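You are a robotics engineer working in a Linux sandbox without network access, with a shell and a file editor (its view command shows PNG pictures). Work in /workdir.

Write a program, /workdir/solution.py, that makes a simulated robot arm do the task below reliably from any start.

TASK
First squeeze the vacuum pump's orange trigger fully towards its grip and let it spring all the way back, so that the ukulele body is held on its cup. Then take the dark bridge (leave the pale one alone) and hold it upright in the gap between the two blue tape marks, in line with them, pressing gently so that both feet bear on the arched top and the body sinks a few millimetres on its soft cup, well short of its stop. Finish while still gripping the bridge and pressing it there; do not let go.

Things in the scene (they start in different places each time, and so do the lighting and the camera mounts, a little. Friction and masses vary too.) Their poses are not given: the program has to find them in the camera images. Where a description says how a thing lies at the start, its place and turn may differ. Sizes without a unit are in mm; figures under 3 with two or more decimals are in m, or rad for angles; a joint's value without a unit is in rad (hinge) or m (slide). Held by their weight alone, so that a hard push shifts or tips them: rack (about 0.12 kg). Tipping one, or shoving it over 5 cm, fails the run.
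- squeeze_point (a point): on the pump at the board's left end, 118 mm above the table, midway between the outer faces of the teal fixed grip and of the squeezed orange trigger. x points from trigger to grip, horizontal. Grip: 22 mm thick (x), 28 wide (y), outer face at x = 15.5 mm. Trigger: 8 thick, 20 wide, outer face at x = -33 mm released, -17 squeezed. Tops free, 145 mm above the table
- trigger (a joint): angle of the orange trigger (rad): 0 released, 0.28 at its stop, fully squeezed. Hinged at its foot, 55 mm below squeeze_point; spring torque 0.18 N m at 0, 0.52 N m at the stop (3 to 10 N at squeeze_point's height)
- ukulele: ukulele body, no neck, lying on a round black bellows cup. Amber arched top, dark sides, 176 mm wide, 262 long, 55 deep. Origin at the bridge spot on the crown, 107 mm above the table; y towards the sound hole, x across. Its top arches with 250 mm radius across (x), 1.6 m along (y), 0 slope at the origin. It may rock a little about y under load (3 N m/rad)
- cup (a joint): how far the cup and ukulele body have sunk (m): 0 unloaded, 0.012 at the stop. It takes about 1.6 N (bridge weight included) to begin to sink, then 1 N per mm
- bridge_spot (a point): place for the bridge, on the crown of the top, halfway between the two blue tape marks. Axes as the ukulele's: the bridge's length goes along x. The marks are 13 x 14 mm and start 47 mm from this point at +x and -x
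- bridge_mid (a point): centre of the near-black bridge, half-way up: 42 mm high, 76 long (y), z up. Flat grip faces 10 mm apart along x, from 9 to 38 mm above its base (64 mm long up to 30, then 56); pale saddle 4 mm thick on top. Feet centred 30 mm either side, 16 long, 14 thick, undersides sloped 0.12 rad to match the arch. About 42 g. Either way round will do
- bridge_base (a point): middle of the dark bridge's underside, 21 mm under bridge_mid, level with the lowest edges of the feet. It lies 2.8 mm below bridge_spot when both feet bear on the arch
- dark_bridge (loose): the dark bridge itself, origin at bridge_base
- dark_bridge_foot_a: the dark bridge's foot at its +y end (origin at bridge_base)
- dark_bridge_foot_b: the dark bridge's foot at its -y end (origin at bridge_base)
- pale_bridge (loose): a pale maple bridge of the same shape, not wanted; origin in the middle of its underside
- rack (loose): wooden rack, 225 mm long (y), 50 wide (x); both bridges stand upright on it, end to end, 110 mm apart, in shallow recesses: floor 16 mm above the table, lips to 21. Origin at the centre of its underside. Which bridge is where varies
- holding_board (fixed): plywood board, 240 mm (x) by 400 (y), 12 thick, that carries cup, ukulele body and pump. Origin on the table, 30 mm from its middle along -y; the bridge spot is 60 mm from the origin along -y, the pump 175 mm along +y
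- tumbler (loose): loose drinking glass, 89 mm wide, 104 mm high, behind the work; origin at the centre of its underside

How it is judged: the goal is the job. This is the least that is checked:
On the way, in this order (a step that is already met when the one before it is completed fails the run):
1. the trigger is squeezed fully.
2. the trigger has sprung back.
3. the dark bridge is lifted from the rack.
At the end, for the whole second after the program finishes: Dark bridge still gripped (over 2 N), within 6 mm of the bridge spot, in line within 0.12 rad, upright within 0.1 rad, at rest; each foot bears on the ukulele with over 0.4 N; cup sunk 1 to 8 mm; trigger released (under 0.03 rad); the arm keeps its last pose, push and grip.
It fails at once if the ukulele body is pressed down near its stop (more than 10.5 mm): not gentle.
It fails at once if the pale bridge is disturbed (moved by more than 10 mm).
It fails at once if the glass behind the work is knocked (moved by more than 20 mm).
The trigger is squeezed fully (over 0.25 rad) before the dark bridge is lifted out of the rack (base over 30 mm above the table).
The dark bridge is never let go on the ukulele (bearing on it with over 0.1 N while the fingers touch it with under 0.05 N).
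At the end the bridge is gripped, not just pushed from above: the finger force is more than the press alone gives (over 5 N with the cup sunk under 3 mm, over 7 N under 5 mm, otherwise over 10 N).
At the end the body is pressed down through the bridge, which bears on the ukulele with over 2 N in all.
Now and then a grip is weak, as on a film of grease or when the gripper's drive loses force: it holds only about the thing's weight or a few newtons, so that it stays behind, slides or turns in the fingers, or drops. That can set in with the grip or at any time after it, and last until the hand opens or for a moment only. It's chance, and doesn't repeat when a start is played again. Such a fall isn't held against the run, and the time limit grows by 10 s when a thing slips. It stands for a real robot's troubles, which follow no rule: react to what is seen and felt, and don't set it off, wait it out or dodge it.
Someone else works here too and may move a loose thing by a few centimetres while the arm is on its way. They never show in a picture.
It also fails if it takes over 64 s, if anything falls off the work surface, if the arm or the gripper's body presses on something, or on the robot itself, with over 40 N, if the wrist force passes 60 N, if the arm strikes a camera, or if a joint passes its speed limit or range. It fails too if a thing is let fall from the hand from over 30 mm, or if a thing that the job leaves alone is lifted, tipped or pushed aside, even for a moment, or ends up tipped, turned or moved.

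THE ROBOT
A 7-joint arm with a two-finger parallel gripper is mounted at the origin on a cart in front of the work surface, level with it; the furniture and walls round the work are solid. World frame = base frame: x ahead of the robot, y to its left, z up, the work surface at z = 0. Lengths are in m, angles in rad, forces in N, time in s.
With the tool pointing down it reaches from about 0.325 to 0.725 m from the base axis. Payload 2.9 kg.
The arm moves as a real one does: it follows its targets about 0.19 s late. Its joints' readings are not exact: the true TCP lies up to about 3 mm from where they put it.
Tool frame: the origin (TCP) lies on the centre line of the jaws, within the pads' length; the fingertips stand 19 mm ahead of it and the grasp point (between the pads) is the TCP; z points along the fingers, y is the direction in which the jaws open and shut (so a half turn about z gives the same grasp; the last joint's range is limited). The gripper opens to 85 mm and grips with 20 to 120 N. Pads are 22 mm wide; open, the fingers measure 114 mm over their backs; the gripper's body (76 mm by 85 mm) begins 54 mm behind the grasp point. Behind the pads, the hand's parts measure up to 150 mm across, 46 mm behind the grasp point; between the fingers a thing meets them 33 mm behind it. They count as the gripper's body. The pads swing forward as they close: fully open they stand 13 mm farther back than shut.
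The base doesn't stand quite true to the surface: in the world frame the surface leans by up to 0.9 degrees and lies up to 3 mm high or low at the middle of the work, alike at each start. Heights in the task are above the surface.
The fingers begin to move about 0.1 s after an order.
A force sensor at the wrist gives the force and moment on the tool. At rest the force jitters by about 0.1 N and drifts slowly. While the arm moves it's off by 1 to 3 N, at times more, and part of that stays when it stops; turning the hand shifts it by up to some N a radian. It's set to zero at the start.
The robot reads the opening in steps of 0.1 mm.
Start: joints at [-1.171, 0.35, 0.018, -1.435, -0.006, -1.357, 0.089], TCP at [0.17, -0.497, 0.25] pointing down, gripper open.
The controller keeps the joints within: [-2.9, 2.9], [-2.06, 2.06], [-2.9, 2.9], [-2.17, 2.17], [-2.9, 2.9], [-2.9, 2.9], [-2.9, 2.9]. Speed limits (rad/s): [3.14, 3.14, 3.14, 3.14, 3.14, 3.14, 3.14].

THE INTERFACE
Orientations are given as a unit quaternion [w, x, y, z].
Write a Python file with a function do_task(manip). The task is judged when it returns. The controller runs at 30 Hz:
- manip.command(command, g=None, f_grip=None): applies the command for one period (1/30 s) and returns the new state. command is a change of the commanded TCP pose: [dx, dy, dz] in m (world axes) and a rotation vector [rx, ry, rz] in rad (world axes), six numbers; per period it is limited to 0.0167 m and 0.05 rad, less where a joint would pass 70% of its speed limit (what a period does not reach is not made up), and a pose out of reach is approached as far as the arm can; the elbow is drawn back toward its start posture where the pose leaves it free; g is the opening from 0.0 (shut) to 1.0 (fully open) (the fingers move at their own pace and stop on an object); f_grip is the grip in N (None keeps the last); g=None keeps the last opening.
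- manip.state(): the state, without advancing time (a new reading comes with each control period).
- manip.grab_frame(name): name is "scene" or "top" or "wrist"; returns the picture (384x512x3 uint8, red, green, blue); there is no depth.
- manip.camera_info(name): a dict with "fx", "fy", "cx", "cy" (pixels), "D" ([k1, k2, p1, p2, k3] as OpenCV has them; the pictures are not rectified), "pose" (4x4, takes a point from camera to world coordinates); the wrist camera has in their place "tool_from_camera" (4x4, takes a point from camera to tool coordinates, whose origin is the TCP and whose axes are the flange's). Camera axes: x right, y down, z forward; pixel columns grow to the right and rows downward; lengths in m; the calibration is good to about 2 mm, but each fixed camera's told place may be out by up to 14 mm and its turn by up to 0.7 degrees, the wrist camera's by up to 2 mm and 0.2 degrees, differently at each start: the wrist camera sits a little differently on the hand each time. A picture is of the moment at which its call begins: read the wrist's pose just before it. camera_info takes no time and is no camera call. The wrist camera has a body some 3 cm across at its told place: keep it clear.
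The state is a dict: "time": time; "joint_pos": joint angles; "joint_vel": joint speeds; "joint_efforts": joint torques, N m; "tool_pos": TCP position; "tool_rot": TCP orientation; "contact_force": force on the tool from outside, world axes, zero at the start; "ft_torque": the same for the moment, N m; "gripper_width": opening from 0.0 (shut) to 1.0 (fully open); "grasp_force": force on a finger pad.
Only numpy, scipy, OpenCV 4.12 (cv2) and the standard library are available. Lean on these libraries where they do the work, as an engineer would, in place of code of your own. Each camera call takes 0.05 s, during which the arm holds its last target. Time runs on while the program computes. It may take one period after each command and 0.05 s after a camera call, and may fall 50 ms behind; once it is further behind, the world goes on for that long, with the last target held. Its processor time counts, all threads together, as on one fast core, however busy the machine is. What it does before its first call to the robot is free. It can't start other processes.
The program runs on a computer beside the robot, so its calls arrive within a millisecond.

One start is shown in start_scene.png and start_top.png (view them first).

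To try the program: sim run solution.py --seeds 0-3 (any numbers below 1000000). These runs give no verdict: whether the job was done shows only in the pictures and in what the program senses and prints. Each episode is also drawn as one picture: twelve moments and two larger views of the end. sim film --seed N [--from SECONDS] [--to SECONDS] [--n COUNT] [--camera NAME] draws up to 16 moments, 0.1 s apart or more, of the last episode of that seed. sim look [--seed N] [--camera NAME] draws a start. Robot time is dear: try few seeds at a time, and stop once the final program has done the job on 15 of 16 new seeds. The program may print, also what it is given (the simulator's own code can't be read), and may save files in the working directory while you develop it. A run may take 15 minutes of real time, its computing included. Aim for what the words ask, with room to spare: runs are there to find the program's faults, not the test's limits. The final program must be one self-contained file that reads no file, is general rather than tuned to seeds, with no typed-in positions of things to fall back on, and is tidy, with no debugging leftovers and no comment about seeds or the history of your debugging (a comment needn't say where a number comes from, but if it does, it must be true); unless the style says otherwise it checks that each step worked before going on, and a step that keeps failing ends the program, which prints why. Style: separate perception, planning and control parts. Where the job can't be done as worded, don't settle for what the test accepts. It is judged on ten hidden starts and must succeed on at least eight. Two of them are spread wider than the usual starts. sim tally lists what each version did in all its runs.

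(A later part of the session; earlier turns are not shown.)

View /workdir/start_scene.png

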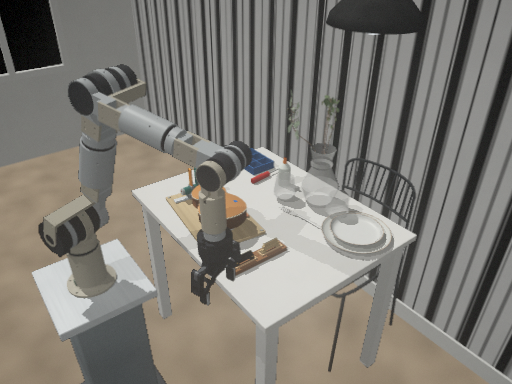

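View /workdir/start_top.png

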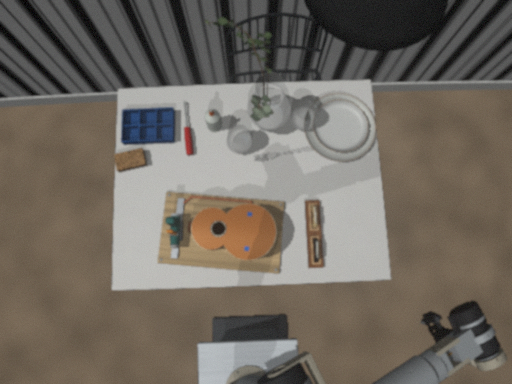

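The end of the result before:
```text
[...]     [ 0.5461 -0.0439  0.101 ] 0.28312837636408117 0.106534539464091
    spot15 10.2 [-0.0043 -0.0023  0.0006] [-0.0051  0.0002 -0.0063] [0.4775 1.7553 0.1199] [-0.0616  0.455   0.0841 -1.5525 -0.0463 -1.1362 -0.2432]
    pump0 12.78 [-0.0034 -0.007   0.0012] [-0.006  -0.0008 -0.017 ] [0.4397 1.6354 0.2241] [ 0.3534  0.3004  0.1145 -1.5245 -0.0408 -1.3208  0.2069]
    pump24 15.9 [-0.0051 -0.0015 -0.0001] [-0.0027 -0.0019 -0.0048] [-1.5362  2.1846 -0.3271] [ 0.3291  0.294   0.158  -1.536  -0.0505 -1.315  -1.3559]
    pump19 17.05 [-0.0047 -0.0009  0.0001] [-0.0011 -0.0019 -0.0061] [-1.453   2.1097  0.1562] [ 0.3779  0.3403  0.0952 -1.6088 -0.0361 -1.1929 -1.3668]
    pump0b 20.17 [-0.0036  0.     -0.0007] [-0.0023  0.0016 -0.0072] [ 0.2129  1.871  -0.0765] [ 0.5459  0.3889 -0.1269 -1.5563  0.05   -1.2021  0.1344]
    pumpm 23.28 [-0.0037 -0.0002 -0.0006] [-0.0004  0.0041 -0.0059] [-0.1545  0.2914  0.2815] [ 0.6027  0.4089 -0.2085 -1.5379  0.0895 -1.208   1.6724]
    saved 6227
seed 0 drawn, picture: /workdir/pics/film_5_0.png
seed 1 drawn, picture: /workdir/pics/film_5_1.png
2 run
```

```bash
cd /workdir; cat > dev/mont.py <<'E'
import pickle,sys,cv2,numpy as np
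shots,log=pickle.load(open(sys.argv[1],'rb'))
keys=sys.argv[2:] or list(shots)
ims=[]
for k in keys:
    i=shots[k][0].copy(); cv2.putText(i,k,(5,20),0,.7,(0,255,0),2); ims.append(i)
while len(ims)%3: ims.append(ims[0]*0)
cv2.imwrite('/workdir/m.png',np.vstack([np.hstack(ims[i:i+3]) for i in range(0,len(ims),3)]))
E
python3 dev/mont.py dev/p1_6209.pkl; cp m.png m2.png;python3 dev/mont.py dev/p1_6227.pkl
```

View /workdir/m2.png

View /workdir/m.png

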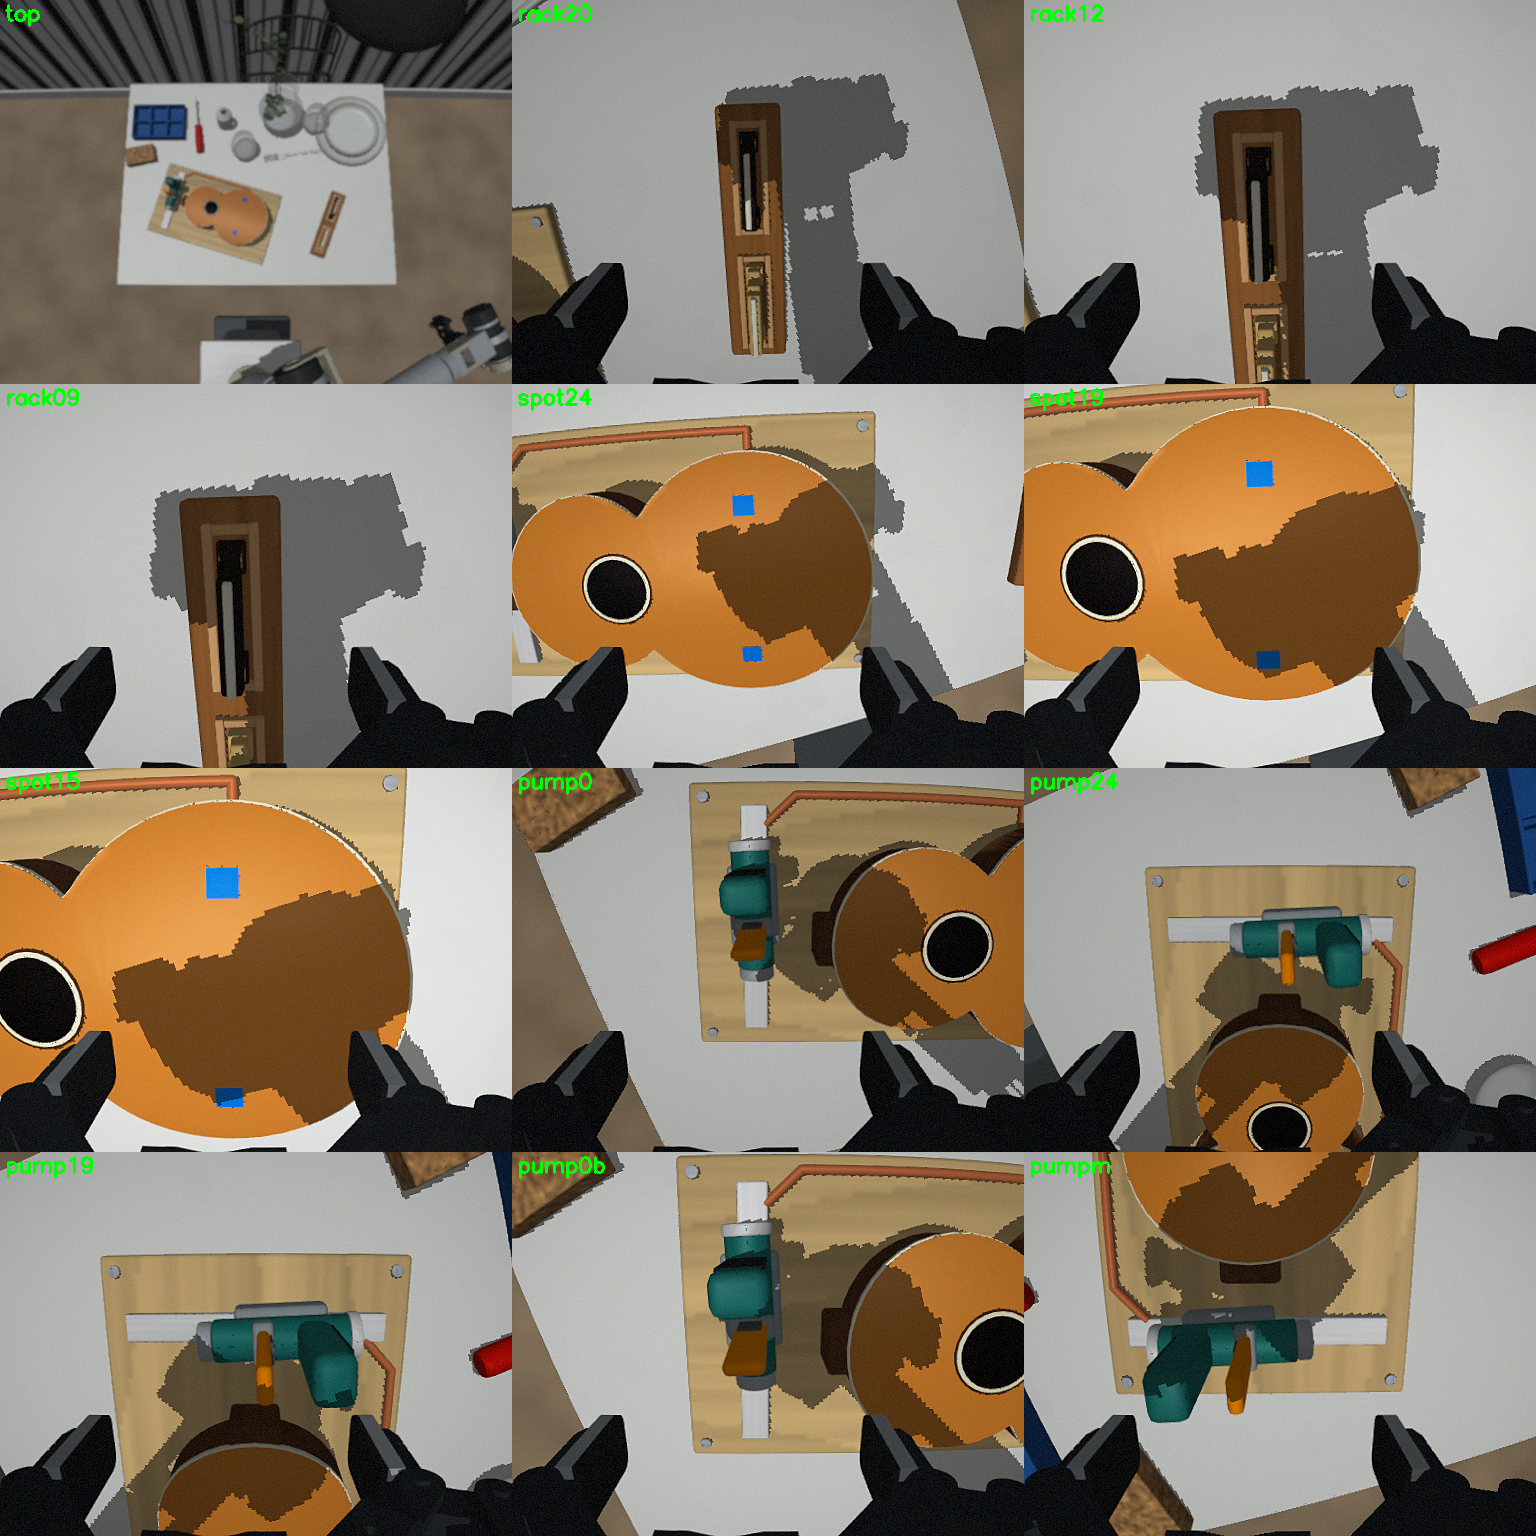

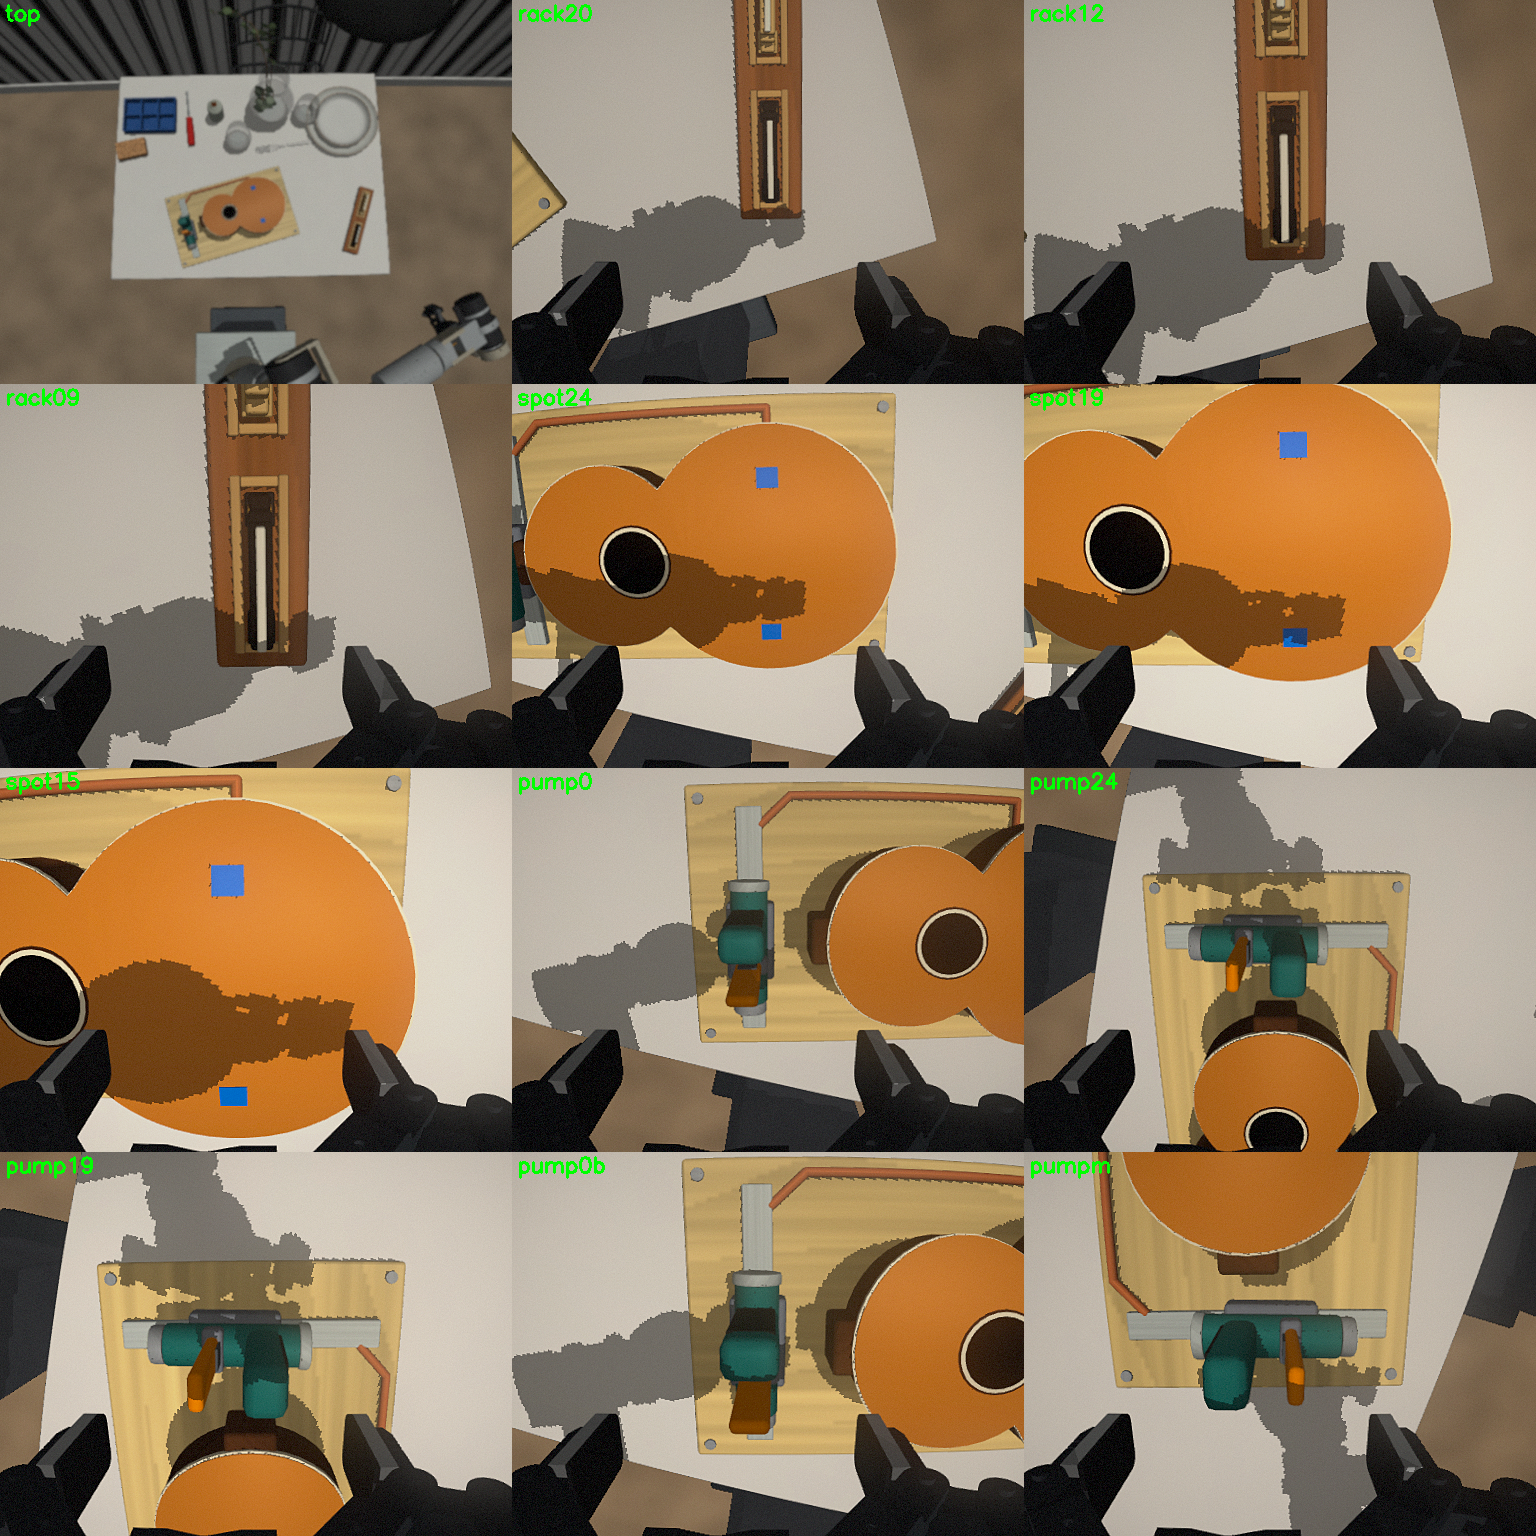

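```bash
cd /workdir; cat > dev/pl.py <<'E'
import pickle,sys,numpy as np
from scipy.spatial.transform import Rotation as Rot
np.set_printoptions(precision=2,suppress=True,linewidth=200)
shots,log=pickle.load(open(sys.argv[1],'rb'))
t0,t1,k=float(sys.argv[2]),float(sys.argv[3]),int(sys.argv[4])
for s in [s for s in log if t0<=s['time']<=t1][::k]:
    print(f"{s['time']:.2f}",s['tool_pos']*1e3,(s['tool_pos']-s['cp'])*1e3,(Rot.from_quat(s['tool_rot'],scalar_first=True)*Rot.from_quat(s['cq']).inv()).as_rotvec()*1e3,'F',s['contact_force'],'M',s['ft_torque']*1e3,f"w {s['gripper_width']*85:.1f} g {s['grasp_force']:.1f}")
E
python3 dev/pl.py dev/p1_6227.pkl 0 10.3 2
```

```text
0.08 [ 173.99 -496.11  250.04] [-0.23 -0.17  0.11] [-0.11 -0.08 -0.89] F [ 0.05  0.11 -0.07] M [  7.4  -12.62   6.74] w 85.0 g 0.0
0.15 [ 173.71 -496.25  250.11] [-2.69 -1.56  0.59] [-0.53  0.68 -8.43] F [-0.12  0.02  0.06] M [-15.19   6.93   4.3 ] w 85.0 g 0.0
0.22 [ 173.71 -496.22  250.28] [-7.01 -4.02  1.57] [ -0.84   0.7  -22.66] F [ 0.12  0.05 -0.08] M [ -2.99 -12.44  -6.55] w 85.0 g 0.0
0.28 [ 173.9  -496.16  250.84] [-13.2   -7.65   3.34] [ -2.05   0.73 -41.65] F [ 0.04  0.09 -0.07] M [-1.47  0.02  1.35] w 85.0 g 0.0
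0.35 [ 174.72 -495.95  251.55] [-20.73 -12.25   5.62] [ -4.57   0.23 -64.3 ] F [-0.03 -0.15  0.78] M [-26.7   17.53  -2.24] w 85.0 g 0.0
0.42 [ 175.84 -494.19  250.49] [-29.79 -16.36   6.47] [ -5.13   1.7  -89.26] F [-1.05 -0.55  0.27] M [-76.05  72.51  -2.22] w 85.0 g 0.0
0.48 [ 180.39 -490.03  248.81] [-37.08 -19.03   7.02] [  -3.97    4.28 -109.83] F [-1.39  0.19  0.57] M [-26.57 110.62  -0.17] w 85.0 g 0.0
0.55 [ 191.95 -483.89  246.51] [-38.82 -20.56   7.22] [  -2.31    2.88 -120.22] F [-0.17  0.99  0.65] M [-4.24 25.5  -1.13] w 85.0 g 0.0
0.62 [ 206.86 -476.39  243.93] [-38.47 -21.45   7.38] [  -0.68    0.86 -125.38] F [-1.09  0.5  -0.3 ] M [-20.7   39.22   0.2 ] w 85.0 g 0.0
0.68 [ 222.54 -468.08  241.27] [-38.34 -22.11   7.64] [  -0.57   -0.2  -130.38] F [ 0.16  0.51 -0.82] M [-11.46   1.09   4.78] w 85.0 g 0.0
0.75 [ 237.8  -459.22  238.71] [-39.4  -22.65   8.16] [  -0.48    0.1  -136.2 ] F [ 0.51  0.76 -1.48] M [4.76 2.38 8.91] w 85.0 g 0.0
0.82 [ 253.21 -450.25  235.98] [-40.79 -23.38   8.59] [  -0.54    0.1  -142.03] F [ 0.07  0.82 -0.47] M [-2.68 -1.03  2.41] w 85.0 g 0.0
0.88 [ 268.72 -441.17  233.07] [-42.29 -24.1    8.88] [  -0.66    0.19 -147.11] F [-0.22  0.33 -0.04] M [-3.5  15.59  9.51] w 85.0 g 0.0
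0.95 [ 284.67 -431.74  230.47] [-43.28 -24.44   9.47] [  -1.36   -0.33 -150.18] F [ 0.39  0.52 -0.26] M [-3.06  9.21 13.71] w 85.0 g 0.0
1.02 [ 301.05 -422.15  228.78] [-43.49 -24.42  10.9 ] [  -3.64   -2.04 -150.47] F [ 0.43 -0.17  0.26] M [-0.8  -3.7   7.38] w 85.0 g 0.0
1.08 [ 317.85 -412.37  227.42] [-42.66 -23.84  12.55] [  -6.29   -4.26 -147.67] F [-0.46  0.68  0.95] M [-6.61 -6.02 10.65] w 85.0 g 0.0
1.15 [ 334.66 -402.32  224.81] [-40.94 -22.49  12.77] [  -6.81   -5.21 -141.86] F [-0.15  0.29 -1.03] M [ 16.15 -29.84  12.09] w 85.0 g 0.0
1.22 [ 350.13 -392.32  221.38] [-39.43 -20.54  11.97] [  -6.01   -4.24 -134.29] F [0.58 0.85 0.01] M [  6.82 -20.31  20.15] w 85.0 g 0.0
1.28 [ 364.27 -382.23  217.21] [-37.88 -17.71  10.17] [  -3.93   -1.46 -124.34] F [1.07 1.28 0.47] M [  6.07 -20.18  13.92] w 85.0 g 0.0
1.35 [ 377.77 -372.89  213.49] [-35.42 -14.73   8.52] [  -2.07    0.8  -112.3 ] F [0.57 1.06 0.03] M [ 16.43 -26.82  14.33] w 85.0 g 0.0
1.42 [ 390.81 -365.06  211.02] [-31.66 -12.26   7.81] [ -2.18   0.8  -98.48] F [ 1.34  1.38 -0.15] M [ 33.02 -13.11  24.09] w 85.0 g 0.0
1.48 [ 402.41 -359.    208.7 ] [-27.45 -10.46   6.87] [ -2.43   0.48 -84.5 ] F [1.36 1.54 0.46] M [ 19.27 -35.11  11.99] w 85.0 g 0.0
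1.55 [ 411.98 -354.28  206.39] [-23.24  -8.83   5.57] [ -2.38   0.9  -70.07] F [0.91 1.61 0.04] M [ 17.69 -23.71  12.11] w 85.0 g 0.0
1.62 [ 419.89 -350.41  204.39] [-18.58  -6.83   4.19] [ -2.09   1.23 -54.26] F [ 0.48  2.2  -0.66] M [ 27.66 -33.68  19.96] w 85.0 g 0.0
1.68 [ 425.94 -347.51  202.78] [-13.62  -4.56   2.78] [ -1.8    1.53 -37.31] F [ 0.75  1.29 -0.18] M [ 28.61 -40.    20.32] w 85.0 g 0.0
1.75 [ 430.14 -345.51  201.65] [-9.42 -2.56  1.65] [ -1.53   1.74 -22.86] F [ 0.51  1.23 -0.28] M [ 9.49 -7.51  9.01] w 85.0 g 0.0
1.82 [ 433.31 -343.78  200.99] [-6.25 -0.83  0.99] [ -1.04   1.34 -12.59] F [0.9 1.7 0. ] M [ 18.89 -34.06  17.44] w 85.0 g 0.0
1.88 [ 434.85 -343.16  200.7 ] [-4.71 -0.21  0.7 ] [-1.63  1.58 -7.  ] F [0.64 1.55 0.19] M [ 29.95 -24.22  29.17] w 85.0 g 0.0
1.95 [ 434.82 -343.87  200.63] [-4.74 -0.92  0.63] [-3.21  2.54 -5.63] F [ 0.82  1.23 -0.05] M [ 2.69 -9.55 17.02] w 85.0 g 0.0
2.02 [ 434.58 -344.57  200.62] [-4.98 -1.62  0.62] [-4.82  3.58 -4.95] F [0.54 1.25 0.11] M [ 9.71 -5.68 23.46] w 85.0 g 0.0
2.08 [ 434.54 -344.75  200.58] [-5.02 -1.8   0.58] [-4.75  3.55 -5.23] F [0.69 1.31 0.05] M [ -5.08 -10.12  26.82] w 85.0 g 0.0
2.15 [ 434.66 -344.55  200.47] [-4.9  -1.6   0.47] [-3.92  3.17 -5.5 ] F [ 0.52  1.3  -0.06] M [-1.79 -6.48 16.46] w 85.0 g 0.0
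2.22 [ 434.78 -344.34  200.42] [-4.78 -1.39  0.42] [-3.29  2.86 -5.64] F [ 0.58  1.01 -0.16] M [ 9.37 -7.5  21.93] w 85.0 g 0.0
2.28 [ 434.87 -344.21  200.38] [-4.69 -1.26  0.38] [-2.88  2.62 -5.8 ] F [0.73 1.24 0.01] M [21.54 -1.95 18.39] w 85.0 g 0.0
2.40 [ 435.   -344.    200.34] [-4.56 -1.05  2.51] [-2.37  2.32 -5.89] F [0.49 1.18 0.12] M [ 4.07 -4.03 30.72] w 85.0 g 0.0
2.47 [ 435.06 -343.96  199.95] [-4.5  -1.01  8.39] [-2.28  2.16 -5.96] F [0.24 1.25 0.02] M [18.05 17.97 16.71] w 85.0 g 0.0
2.53 [ 436.17 -344.63  198.76] [-3.39 -1.68 16.88] [-3.83 -0.74 -6.2 ] F [0.12 1.74 0.29] M [20.48 13.99 29.65] w 85.0 g 0.0
2.60 [ 437.57 -345.67  195.45] [-1.99 -2.72 25.63] [-6.43 -4.61 -6.48] F [0.57 1.28 1.28] M [-3.41 -9.08 26.45] w 85.0 g 0.0
2.67 [ 437.39 -345.39  187.36] [-2.18 -2.45 30.67] [-5.49 -3.75 -6.45] F [0.62 1.21 1.23] M [ 6.29 -3.93 12.1 ] w 85.0 g 0.0
2.73 [ 437.1  -345.12  176.88] [-2.46 -2.17 32.95] [-4.46 -2.46 -6.36] F [0.3  0.91 0.63] M [-3.35 -4.27  5.91] w 85.0 g 0.0
2.80 [ 437.1  -345.1   165.41] [-2.46 -2.16 32.5 ] [-4.15 -2.04 -6.34] F [0.46 1.02 0.81] M [ -5.98 -15.54  20.82] w 85.0 g 0.0
2.87 [ 437.04 -345.03  153.64] [-2.52 -2.08 28.81] [-3.71 -1.53 -6.32] F [ 0.73  1.65 -0.21] M [ 8.2  -3.66 15.91] w 85.0 g 0.0
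2.93 [ 436.95 -344.91  142.76] [-2.61 -1.97 22.22] [-3.25 -1.05 -6.28] F [0.19 1.13 0.16] M [-1.24 -0.51 24.41] w 85.0 g 0.0
3.00 [ 436.75 -344.78  133.96] [-2.81 -1.83 13.96] [-2.87 -0.53 -6.27] F [ 0.17  0.87 -0.62] M [-1.88 -6.61 23.34] w 85.0 g 0.0
3.07 [ 436.32 -344.48  127.84] [-3.24 -1.54  7.84] [-2.34  0.32 -6.24] F [ 0.28  1.14 -0.56] M [-0.41 -6.44 23.59] w 85.0 g 0.0
3.13 [ 436.06 -344.31  124.44] [-3.5  -1.36  4.44] [-2.29  0.59 -6.17] F [ 0.32  1.23 -0.02] M [-1.39 -4.26 26.82] w 85.0 g 0.0
3.20 [ 435.87 -344.22  122.68] [-3.69 -1.27  2.68] [-2.37  0.7  -6.14] F [ 0.92  1.23 -0.31] M [-6.84 -3.81 32.84] w 85.0 g 0.0
3.27 [ 435.7  -344.13  121.74] [-3.86 -1.18  1.74] [-2.38  0.82 -6.15] F [ 0.71  1.22 -0.19] M [ 9.27 -9.94 19.79] w 85.0 g 0.0
3.33 [ 435.6  -344.02  121.25] [-3.96 -1.08  1.25] [-2.32  0.92 -6.11] F [ 0.51  1.17 -0.12] M [ 6.74 -2.06 18.17] w 85.0 g 0.0
3.40 [ 435.47 -343.92  120.91] [-4.1  -0.97  0.91] [-2.18  1.15 -6.08] F [0.59 1.13 0.26] M [-0.74 -8.74 20.94] w 85.0 g 0.0
3.47 [ 435.25 -343.79  120.61] [-4.31 -0.84  0.61] [-1.9   1.62 -6.04] F [0.63 1.17 0.17] M [ 3.8   5.65 25.56] w 85.0 g 0.0
3.53 [ 435.02 -343.62  120.34] [-4.54 -0.67  0.34] [-1.55  2.11 -6.05] F [ 0.45  1.32 -0.01] M [ 1.16 -5.87 27.78] w 85.0 g 0.0
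3.65 [ 434.59 -343.33  119.89] [-4.97 -0.38  0.4 ] [-0.91  3.08 -6.03] F [ 0.7   1.27 -0.25] M [ -8.46 -10.16  32.49] w 85.0 g 0.0
3.72 [ 434.43 -343.2   119.64] [-5.13 -0.25  4.03] [-0.62  3.52 -6.02] F [0.37 1.42 0.07] M [24.37 23.55 32.45] w 85.0 g 0.0
3.78 [ 434.86 -343.53  118.85] [-4.7  -0.58  9.96] [-1.42  2.36 -6.05] F [0.59 1.64 0.14] M [-1.36 -3.35 14.8 ] w 85.0 g 0.0
3.85 [ 435.88 -344.28  116.68] [-3.68 -1.33 15.56] [-3.03  0.02 -6.16] F [1.16 1.17 0.39] M [ -5.75 -31.9   27.87] w 85.0 g 0.0
3.92 [ 435.98 -344.31  111.8 ] [-3.58 -1.37 17.4 ] [-2.96 -0.06 -6.2 ] F [ 0.15  1.38 -0.11] M [ 5.84 -6.91 32.62] w 85.0 g 0.0
3.98 [ 435.71 -344.07  105.43] [-3.85 -1.12 14.92] [-2.17  0.83 -6.22] F [ 0.25  1.43 -0.23] M [ 5.24 -4.58 24.82] w 85.0 g 0.0
4.05 [ 435.41 -343.83   99.38] [-4.15 -0.88  9.38] [-1.45  1.78 -6.18] F [ 0.63  1.63 -0.31] M [14.89 -6.1  17.18] w 85.0 g 0.0
4.12 [ 435.17 -343.69   95.09] [-4.39 -0.75  5.09] [-1.04  2.36 -6.21] F [ 0.89  1.14 -0.28] M [ 1.36 -3.78 27.26] w 85.0 g 0.0
4.18 [ 435.17 -343.7    92.73] [-4.4  -0.75  2.73] [-1.21  2.32 -6.11] F [ 0.6   1.06 -0.2 ] M [ 3.18 -3.74 21.56] w 85.0 g 0.0
4.25 [ 435.2  -343.77   91.58] [-4.36 -0.82  1.58] [-1.48  2.05 -6.17] F [ 0.59  0.92 -0.29] M [-4.92 -4.2  23.7 ] w 85.0 g 0.0
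4.32 [ 435.23 -343.78   91.01] [-4.33 -0.83  1.01] [-1.63  1.86 -6.13] F [ 0.68  1.12 -0.04] M [10.65 -1.19 16.92] w 85.0 g 0.0
4.38 [ 435.2  -343.75   90.71] [-4.36 -0.8   0.71] [-1.69  1.83 -6.09] F [ 0.54  1.3  -0.03] M [ 1.8  -5.91 25.88] w 85.0 g 0.0
4.45 [ 435.09 -343.66   90.47] [-4.47 -0.71  0.47] [-1.57  2.01 -6.08] F [ 0.36  1.08 -0.06] M [-4.15 -3.51 15.77] w 85.0 g 0.0
4.52 [ 434.92 -343.55   90.26] [-4.64 -0.61  0.26] [-1.34  2.33 -6.1 ] F [ 0.64  1.1  -0.08] M [ 4.12  0.67 30.24] w 85.0 g 0.0
4.58 [ 434.74 -343.45   90.08] [-4.82 -0.5   0.08] [-1.15  2.69 -6.1 ] F [0.57 1.11 0.05] M [ 5.28 -1.04 17.07] w 85.0 g 0.0
4.70 [ 434.44 -343.25   89.78] [-5.12 -0.3  -0.77] [-0.73  3.35 -6.05] F [ 0.39  0.99 -0.15] M [ 7.78 -7.59  8.09] w 85.0 g 0.0
4.77 [ 434.33 -343.13   89.72] [-5.23 -0.18 -5.15] [-0.56  3.5  -6.02] F [ 0.48  1.39 -0.16] M [ 6.67 -6.44 26.49] w 85.0 g 0.0
4.83 [ 434.23 -343.03   89.74] [ -5.33  -0.08 -13.54] [-0.37  3.55 -5.92] F [ 0.97  0.88 -0.08] M [-25.37 -52.65   3.25] w 85.0 g 0.0
4.90 [ 433.24 -342.25   90.63] [ -6.32   0.7  -24.64] [ 3.12  8.14 -5.93] F [ 0.45  1.15 -0.82] M [  3.31 -10.71  22.43] w 85.0 g 0.0
4.97 [ 432.87 -342.13   96.04] [ -6.69   0.82 -34.11] [ 5.   10.53 -6.28] F [ 0.29  0.57 -1.18] M [15.79  3.16 15.52] w 85.0 g 0.0
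5.03 [ 433.36 -342.99  106.57] [ -6.2   -0.04 -40.48] [ 3.68  9.17 -6.82] F [ 0.36  0.76 -0.03] M [ -7.44 -11.69  25.8 ] w 85.0 g 0.0
5.10 [ 433.62 -343.55  119.49] [ -5.94  -0.61 -45.51] [ 2.99  8.4  -7.38] F [ 0.73  1.59 -0.62] M [ -7.94 -16.4   34.05] w 85.0 g 0.0
5.17 [ 433.75 -343.94  134.41] [ -5.81  -0.99 -48.54] [ 2.57  8.15 -7.83] F [ 0.4   0.86 -0.15] M [-1.99 -2.7  35.5 ] w 85.0 g 0.0
5.23 [ 433.91 -344.28  150.82] [ -5.65  -1.34 -49.03] [ 1.89  7.96 -8.12] F [ 0.92  2.2  -0.62] M [  1.43 -11.7   25.58] w 85.0 g 0.0
5.30 [ 434.   -344.63  167.84] [ -5.56  -1.68 -46.89] [ 1.1   7.74 -8.49] F [0.29 0.64 0.34] M [  8.62 -10.38  15.58] w 85.0 g 0.0
5.37 [ 434.02 -344.92  184.51] [ -5.54  -1.98 -42.22] [ 0.21  7.53 -8.88] F [0.39 0.89 0.1 ] M [ -3.37 -13.44  32.2 ] w 85.0 g 0.0
5.43 [ 434.12 -345.01  199.8 ] [ -5.44  -2.06 -35.32] [-0.37  7.17 -8.89] F [ 0.72  0.85 -0.36] M [-0.33  8.33 16.98] w 85.0 g 0.0
5.50 [ 434.32 -344.85  212.82] [ -5.24  -1.9  -26.64] [-0.6   6.69 -8.52] F [0.53 0.71 0.6 ] M [  7.77 -10.16  21.05] w 85.0 g 0.0
5.57 [ 434.35 -344.79  222.87] [ -5.3   -2.13 -17.13] [-0.91  6.32 -8.93] F [1.68 1.46 1.15] M [0.96 1.61 7.9 ] w 85.0 g 0.0
5.63 [ 434.34 -344.52  229.64] [ -6.03  -4.15 -10.36] [ -0.8    6.08 -12.74] F [0.78 1.45 0.59] M [ 0.74 -8.66 10.82] w 85.0 g 0.0
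5.70 [ 434.35 -343.93  233.75] [-7.43 -8.1  -6.25] [ -0.56   5.53 -20.31] F [0.5  0.96 0.09] M [-15.92 -15.12  10.65] w 85.0 g 0.0
5.77 [ 434.06 -343.02  236.12] [ -9.82 -13.94  -3.88] [ -0.48   5.07 -31.67] F [ 0.51  1.12 -0.04] M [ 1.93  1.04 17.56] w 85.0 g 0.0
5.83 [ 434.18 -342.22  238.42] [-12.45 -21.97  -1.58] [ -1.95   2.65 -46.56] F [ 0.54  0.71 -0.18] M [-28.1    5.01  29.32] w 85.0 g 0.0
5.90 [ 434.79 -339.61  241.14] [-15.21 -30.16   1.14] [ -6.21   0.67 -61.82] F [-0.06  0.19  0.39] M [-83.24   4.22   6.61] w 85.0 g 0.0
5.97 [ 437.64 -330.72  241.71] [-16.28 -33.87   1.71] [ -4.52   1.2  -68.42] F [-0.78  0.13 -0.21] M [-47.71  11.88  21.25] w 85.0 g 0.0
6.03 [ 442.52 -317.94  241.29] [-15.85 -35.32   1.29] [ -1.23   1.7  -70.98] F [ 0.32 -0.05  0.85] M [-38.04   2.14  26.4 ] w 85.0 g 0.0
6.10 [ 448.81 -303.17  240.88] [-14.43 -36.19   0.88] [  1.61  -0.03 -71.88] F [0.43 1.52 0.22] M [  1.99 -15.95  31.9 ] w 85.0 g 0.0
6.17 [ 454.15 -287.87  240.66] [-14.34 -37.72   0.66] [  2.72  -0.33 -75.17] F [ 0.97  0.98 -0.04] M [  4.27 -16.73  28.65] w 85.0 g 0.0
6.23 [ 458.98 -272.61  240.69] [-15.04 -40.23   0.69] [  3.91  -0.83 -80.83] F [0.23 2.08 0.13] M [-1.42  0.46 17.37] w 85.0 g 0.0
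6.30 [ 463.53 -257.35  240.76] [-16.24 -43.42   0.76] [  3.97  -0.75 -87.07] F [ 0.93  1.13 -0.49] M [ -4.96 -11.18  28.07] w 85.0 g 0.0
6.37 [ 468.15 -241.49  240.85] [-17.5  -46.43   0.85] [  3.2   -0.31 -92.79] F [-0.17  1.15 -0.82] M [-28.26  15.38  20.65] w 85.0 g 0.0
6.43 [ 473.76 -223.63  240.93] [-17.82 -47.58   0.93] [  3.3   -0.39 -94.98] F [1.02 1.79 0.36] M [-15.05  10.6   24.62] w 85.0 g 0.0
6.50 [ 479.82 -204.67  240.94] [-17.64 -47.49   0.94] [  3.75  -0.58 -94.66] F [ 0.89  0.88 -0.52] M [  2.   -13.99  18.71] w 85.0 g 0.0
6.57 [ 485.62 -185.79  240.97] [-17.6  -47.05   0.97] [  3.83  -0.45 -93.91] F [0.03 1.91 0.17] M [ 3.52 -0.3  23.15] w 85.0 g 0.0
6.63 [ 491.29 -167.16  241.01] [-17.47 -46.2    1.01] [  3.72  -0.34 -92.29] F [0.78 1.18 0.15] M [  3.74 -12.03  30.89] w 85.0 g 0.0
6.70 [ 496.9  -148.65  241.02] [-17.1  -44.52   1.02] [  3.72  -0.22 -89.23] F [-0.77 -0.11  0.57] M [15.59 -1.46 30.45] w 85.0 g 0.0
6.77 [ 502.39 -130.64  241.02] [-16.48 -42.15   1.02] [  3.72  -0.32 -84.9 ] F [0.35 1.37 0.34] M [ 5.98  0.62 26.22] w 85.0 g 0.0
6.83 [ 507.44 -113.26  241.09] [-15.87 -39.     1.09] [  3.55  -0.86 -79.1 ] F [ 0.29  2.14 -1.58] M [ 24.74 -12.71  25.06] w 85.0 g 0.0
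6.90 [511.63 -96.58 241.17] [-15.61 -34.92   1.17] [  3.1   -1.31 -71.63] F [ 0.74  1.67 -0.56] M [ 16.97 -14.    31.73] w 85.0 g 0.0
6.97 [515.15 -80.63 241.39] [-15.46 -29.76   1.39] [  2.52  -1.84 -62.09] F [-0.78  2.35  0.35] M [11.38 19.17 23.83] w 85.0 g 0.0
7.03 [519.07 -65.4  241.92] [-14.28 -23.37   1.92] [  2.16  -2.76 -50.11] F [ 0.62  1.93 -0.  ] M [ 8.73  8.91 28.35] w 85.0 g 0.0
7.10 [522.73 -51.75 242.17] [-12.73 -16.46   2.17] [  2.88  -3.15 -37.7 ] F [0.09 3.98 0.39] M [136.79 -15.61  33.64] w 85.0 g 0.0
7.17 [525.8  -44.35 242.06] [-11.08 -13.61   2.06] [  0.45  -2.82 -31.1 ] F [ 0.11  2.4  -0.21] M [-2.   -5.42 34.94] w 85.0 g 0.0
7.23 [528.34 -38.02 241.66] [-9.25 -9.56  1.66] [ -0.3   -1.96 -23.32] F [ 0.51  1.84 -0.49] M [ 28.48 -20.98  26.95] w 85.0 g 0.0
7.30 [530.32 -33.33 241.22] [-7.36 -5.17  1.22] [ -0.69  -1.13 -14.92] F [ 0.31  1.38 -0.37] M [16.03 -9.69 25.79] w 85.0 g 0.0
7.37 [531.79 -29.55 240.85] [-5.89 -1.38  0.85] [-0.26 -0.6  -7.84] F [0.11 2.2  0.36] M [ 50.7  -18.48  30.55] w 85.0 g 0.0
7.43 [532.73 -28.09 240.61] [-4.94  0.08  0.61] [-0.79 -0.64 -5.38] F [0.51 2.23 0.17] M [ 30.57 -12.79  32.48] w 85.0 g 0.0
7.50 [533.   -28.58 240.51] [-4.68 -0.41  0.51] [-2.3  -0.11 -5.69] F [0.18 1.91 0.24] M [ 5.39 -9.84 34.86] w 85.0 g 0.0
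7.57 [533.16 -29.48 240.46] [-4.51 -1.31  0.46] [-3.85  0.14 -6.22] F [ 0.02  1.83 -0.03] M [22.26 -7.45 27.15] w 85.0 g 0.0
7.63 [533.27 -30.67 240.5 ] [-4.41 -2.5   0.5 ] [-5.4   0.16 -7.22] F [ 0.32  1.94 -0.07] M [ 7.8   0.23 25.84] w 85.0 g 0.0
7.70 [533.26 -31.91 240.49] [-4.42 -3.74  0.49] [-5.83  0.25 -9.2 ] F [0.49 1.82 0.11] M [ 26.92 -10.98  37.11] w 85.0 g 0.0
7.77 [533.14 -33.12 240.42] [-4.54 -4.96  0.42] [ -4.96   0.46 -12.13] F [0.51 1.72 0.43] M [ 10.3  -14.75  43.54] w 85.0 g 0.0
7.83 [532.8  -34.65 240.37] [-4.88 -6.49  0.37] [ -5.5    0.77 -15.46] F [-0.05  1.96  0.15] M [16.76 18.84 41.11] w 85.0 g 0.0
7.95 [532.63 -34.78 240.43] [-4.86 -6.56  0.91] [ -5.85   0.83 -16.2 ] F [0.78 1.26 0.33] M [-27.74  -8.08  38.87] w 85.0 g 0.0
8.02 [532.78 -32.36 240.25] [-3.27 -3.74  4.47] [ -4.32   1.06 -11.98] F [0.48 2.01 0.53] M [ 0.98  0.44 30.58] w 85.0 g 0.0
8.08 [532.84 -29.87 240.04] [-0.55 -0.52 11.15] [-2.78  1.41 -7.25] F [-0.13  1.9   0.27] M [14.3  20.25 42.53] w 85.0 g 0.0
8.15 [534.   -27.47 238.58] [ 4.08  2.84 18.7 ] [-1.2  -4.08 -2.42] F [2.86 1.81 1.24] M [   5.45 -172.28   28.01] w 85.0 g 0.0
8.22 [531.86 -26.28 232.58] [ 5.7   5.08 22.46] [-1.14 -2.83  0.75] F [ 0.64  2.59 -0.31] M [12.5  -2.94 34.55] w 85.0 g 0.0
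8.28 [528.7  -26.08 224.53] [ 6.01  6.25 23.42] [-1.35 -0.94  2.62] F [-0.15  2.28  0.52] M [ 17.98 -16.61  31.8 ] w 85.0 g 0.0
8.35 [525.36 -26.71 216.  ] [ 5.33  6.35 21.79] [-1.43  0.16  3.1 ] F [-0.12  2.07 -0.02] M [ 9.78 -0.08 28.33] w 85.0 g 0.0
8.42 [522.09 -27.99 207.84] [ 3.5   5.47 17.36] [-1.52  0.75  2.34] F [0.43 1.99 0.29] M [ 3.77  1.58 40.74] w 85.0 g 0.0
8.48 [519.26 -29.57 201.1 ] [ 0.86  3.94 11.1 ] [-1.65  0.78  0.74] F [ 0.55  2.19 -0.71] M [-1.95 -1.71 27.69] w 85.0 g 0.0
8.55 [517.06 -31.42 196.42] [-1.34  2.09  6.42] [-1.81  0.81 -1.89] F [ 0.02  2.22 -0.36] M [ 9.36  7.7  26.88] w 85.0 g 0.0
8.62 [515.77 -33.54 193.83] [-2.63 -0.03  3.83] [-2.03  0.29 -5.36] F [ 0.29  2.31 -0.56] M [13.57  3.4  37.81] w 85.0 g 0.0
8.68 [514.94 -35.91 192.53] [-3.46 -2.4   2.53] [-2.73 -0.27 -9.45] F [ 0.66  1.42 -0.44] M [-25.64 -22.61  30.68] w 85.0 g 0.0
8.75 [514.35 -36.93 191.98] [-4.05 -3.42  1.98] [ -3.46  -0.55 -11.17] F [0.46 1.45 0.05] M [-20.2    5.04  28.59] w 85.0 g 0.0
8.82 [514.27 -36.04 191.43] [-4.13 -2.53  1.43] [-2.88 -0.49 -9.51] F [0.29 1.38 0.1 ] M [-6.15  5.1  33.29] w 85.0 g 0.0
8.88 [514.41 -34.25 190.96] [-3.99 -0.74  0.96] [-1.86 -0.35 -6.27] F [0.47 1.77 0.02] M [ 14.96 -11.4   25.24] w 85.0 g 0.0
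8.95 [514.26 -33.35 190.65] [-4.15  0.16  0.65] [-1.85  0.18 -4.5 ] F [ 0.27  2.02 -0.07] M [19.85 -7.65 33.93] w 85.0 g 0.0
9.02 [514.   -33.31 190.37] [-4.4   0.2   0.37] [-2.03  0.78 -4.31] F [ 0.32  1.79 -0.2 ] M [13.94 -2.78 17.71] w 85.0 g 0.0
9.13 [513.47 -34.26 189.92] [-5.23 -0.64  0.36] [-2.3   1.92 -6.2 ] F [0.25 1.81 0.09] M [14.71 -4.88 22.73] w 85.0 g 0.0
9.20 [513.27 -34.88 189.64] [-7.78 -0.38  3.46] [-2.64  2.43 -8.14] F [0.34 1.62 0.36] M [-13.54   6.29  26.37] w 85.0 g 0.0
9.27 [513.61 -34.82 188.39] [-11.72   1.28   8.39] [-2.5   3.04 -9.2 ] F [0.22 2.21 0.39] M [18.78 10.94 30.25] w 85.0 g 0.0
9.33 [514.6  -35.22 184.99] [-16.2    2.93  12.9 ] [ -2.47   5.18 -10.24] F [-0.05  1.94  0.33] M [25.05 16.23 34.69] w 85.0 g 0.0
9.40 [516.93 -36.06 180.27] [-19.6    4.24  16.45] [ -2.07   8.53 -11.17] F [-1.29  2.04  0.05] M [  2.6  101.06  41.51] w 85.0 g 0.0
9.47 [522.06 -36.86 174.27] [-19.45   5.3   17.66] [ -0.88   6.58 -11.12] F [0.13 2.06 0.04] M [ 0.71 -9.91 26.52] w 85.0 g 0.0
9.53 [527.41 -37.68 167.43] [-17.49   5.75  15.7 ] [  0.68   5.54 -10.17] F [-0.01  2.23 -0.15] M [  7.77 -10.04  28.41] w 85.0 g 0.0
9.60 [532.36 -39.04 160.84] [-13.73   4.83  10.84] [ 1.95  4.46 -9.4 ] F [ 0.3  2.5 -0. ] M [ 18.04 -16.14  31.83] w 85.0 g 0.0
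9.67 [536.91 -40.89 155.83] [-9.19  2.99  5.83] [ 0.94  1.18 -7.86] F [ 2.46  1.56 -0.9 ] M [   0.39 -126.28   41.4 ] w 85.0 g 0.0
9.73 [539.04 -42.27 152.92] [-7.05  1.61  2.92] [-0.    1.36 -7.04] F [ 0.67  1.78 -0.04] M [  4.38 -12.97  36.54] w 85.0 g 0.0
9.80 [540.34 -43.14 151.52] [-5.76  0.73  1.52] [-0.52  0.97 -6.71] F [0.17 1.68 0.36] M [ 3.13 -8.01 21.71] w 85.0 g 0.0
9.87 [541.03 -44.15 150.94] [-5.06 -0.27  0.94] [-1.17  0.53 -7.19] F [ 0.42  1.72 -0.04] M [ 1.97 -9.37 40.25] w 85.0 g 0.0
9.93 [541.36 -45.19 150.7 ] [-4.73 -1.31  0.7 ] [-1.92  0.28 -7.98] F [ 0.36  2.01 -0.12] M [  5.89 -12.12  20.53] w 85.0 g 0.0
10.00 [541.51 -45.96 150.61] [-4.58 -2.08  0.61] [-2.81  0.19 -8.41] F [ 0.32  1.75 -0.23] M [-7.74 -8.1  34.85] w 85.0 g 0.0
10.07 [541.61 -46.18 150.59] [-4.49 -2.3   0.59] [-3.57  0.17 -7.95] F [ 0.36  1.88 -0.16] M [16.44 -7.93 24.1 ] w 85.0 g 0.0
10.13 [541.69 -46.19 150.56] [-4.41 -2.32  0.56] [-4.3   0.2  -7.11] F [0.26 1.79 0.04] M [ 3.02 -9.1  23.72] w 85.0 g 0.0
10.20 [541.76 -46.2  150.56] [-4.33 -2.32  0.56] [-5.07  0.2  -6.33] F [0.48 1.76 0.12] M [ 7.41 -2.29 30.58] w 85.0 g 0.0
```

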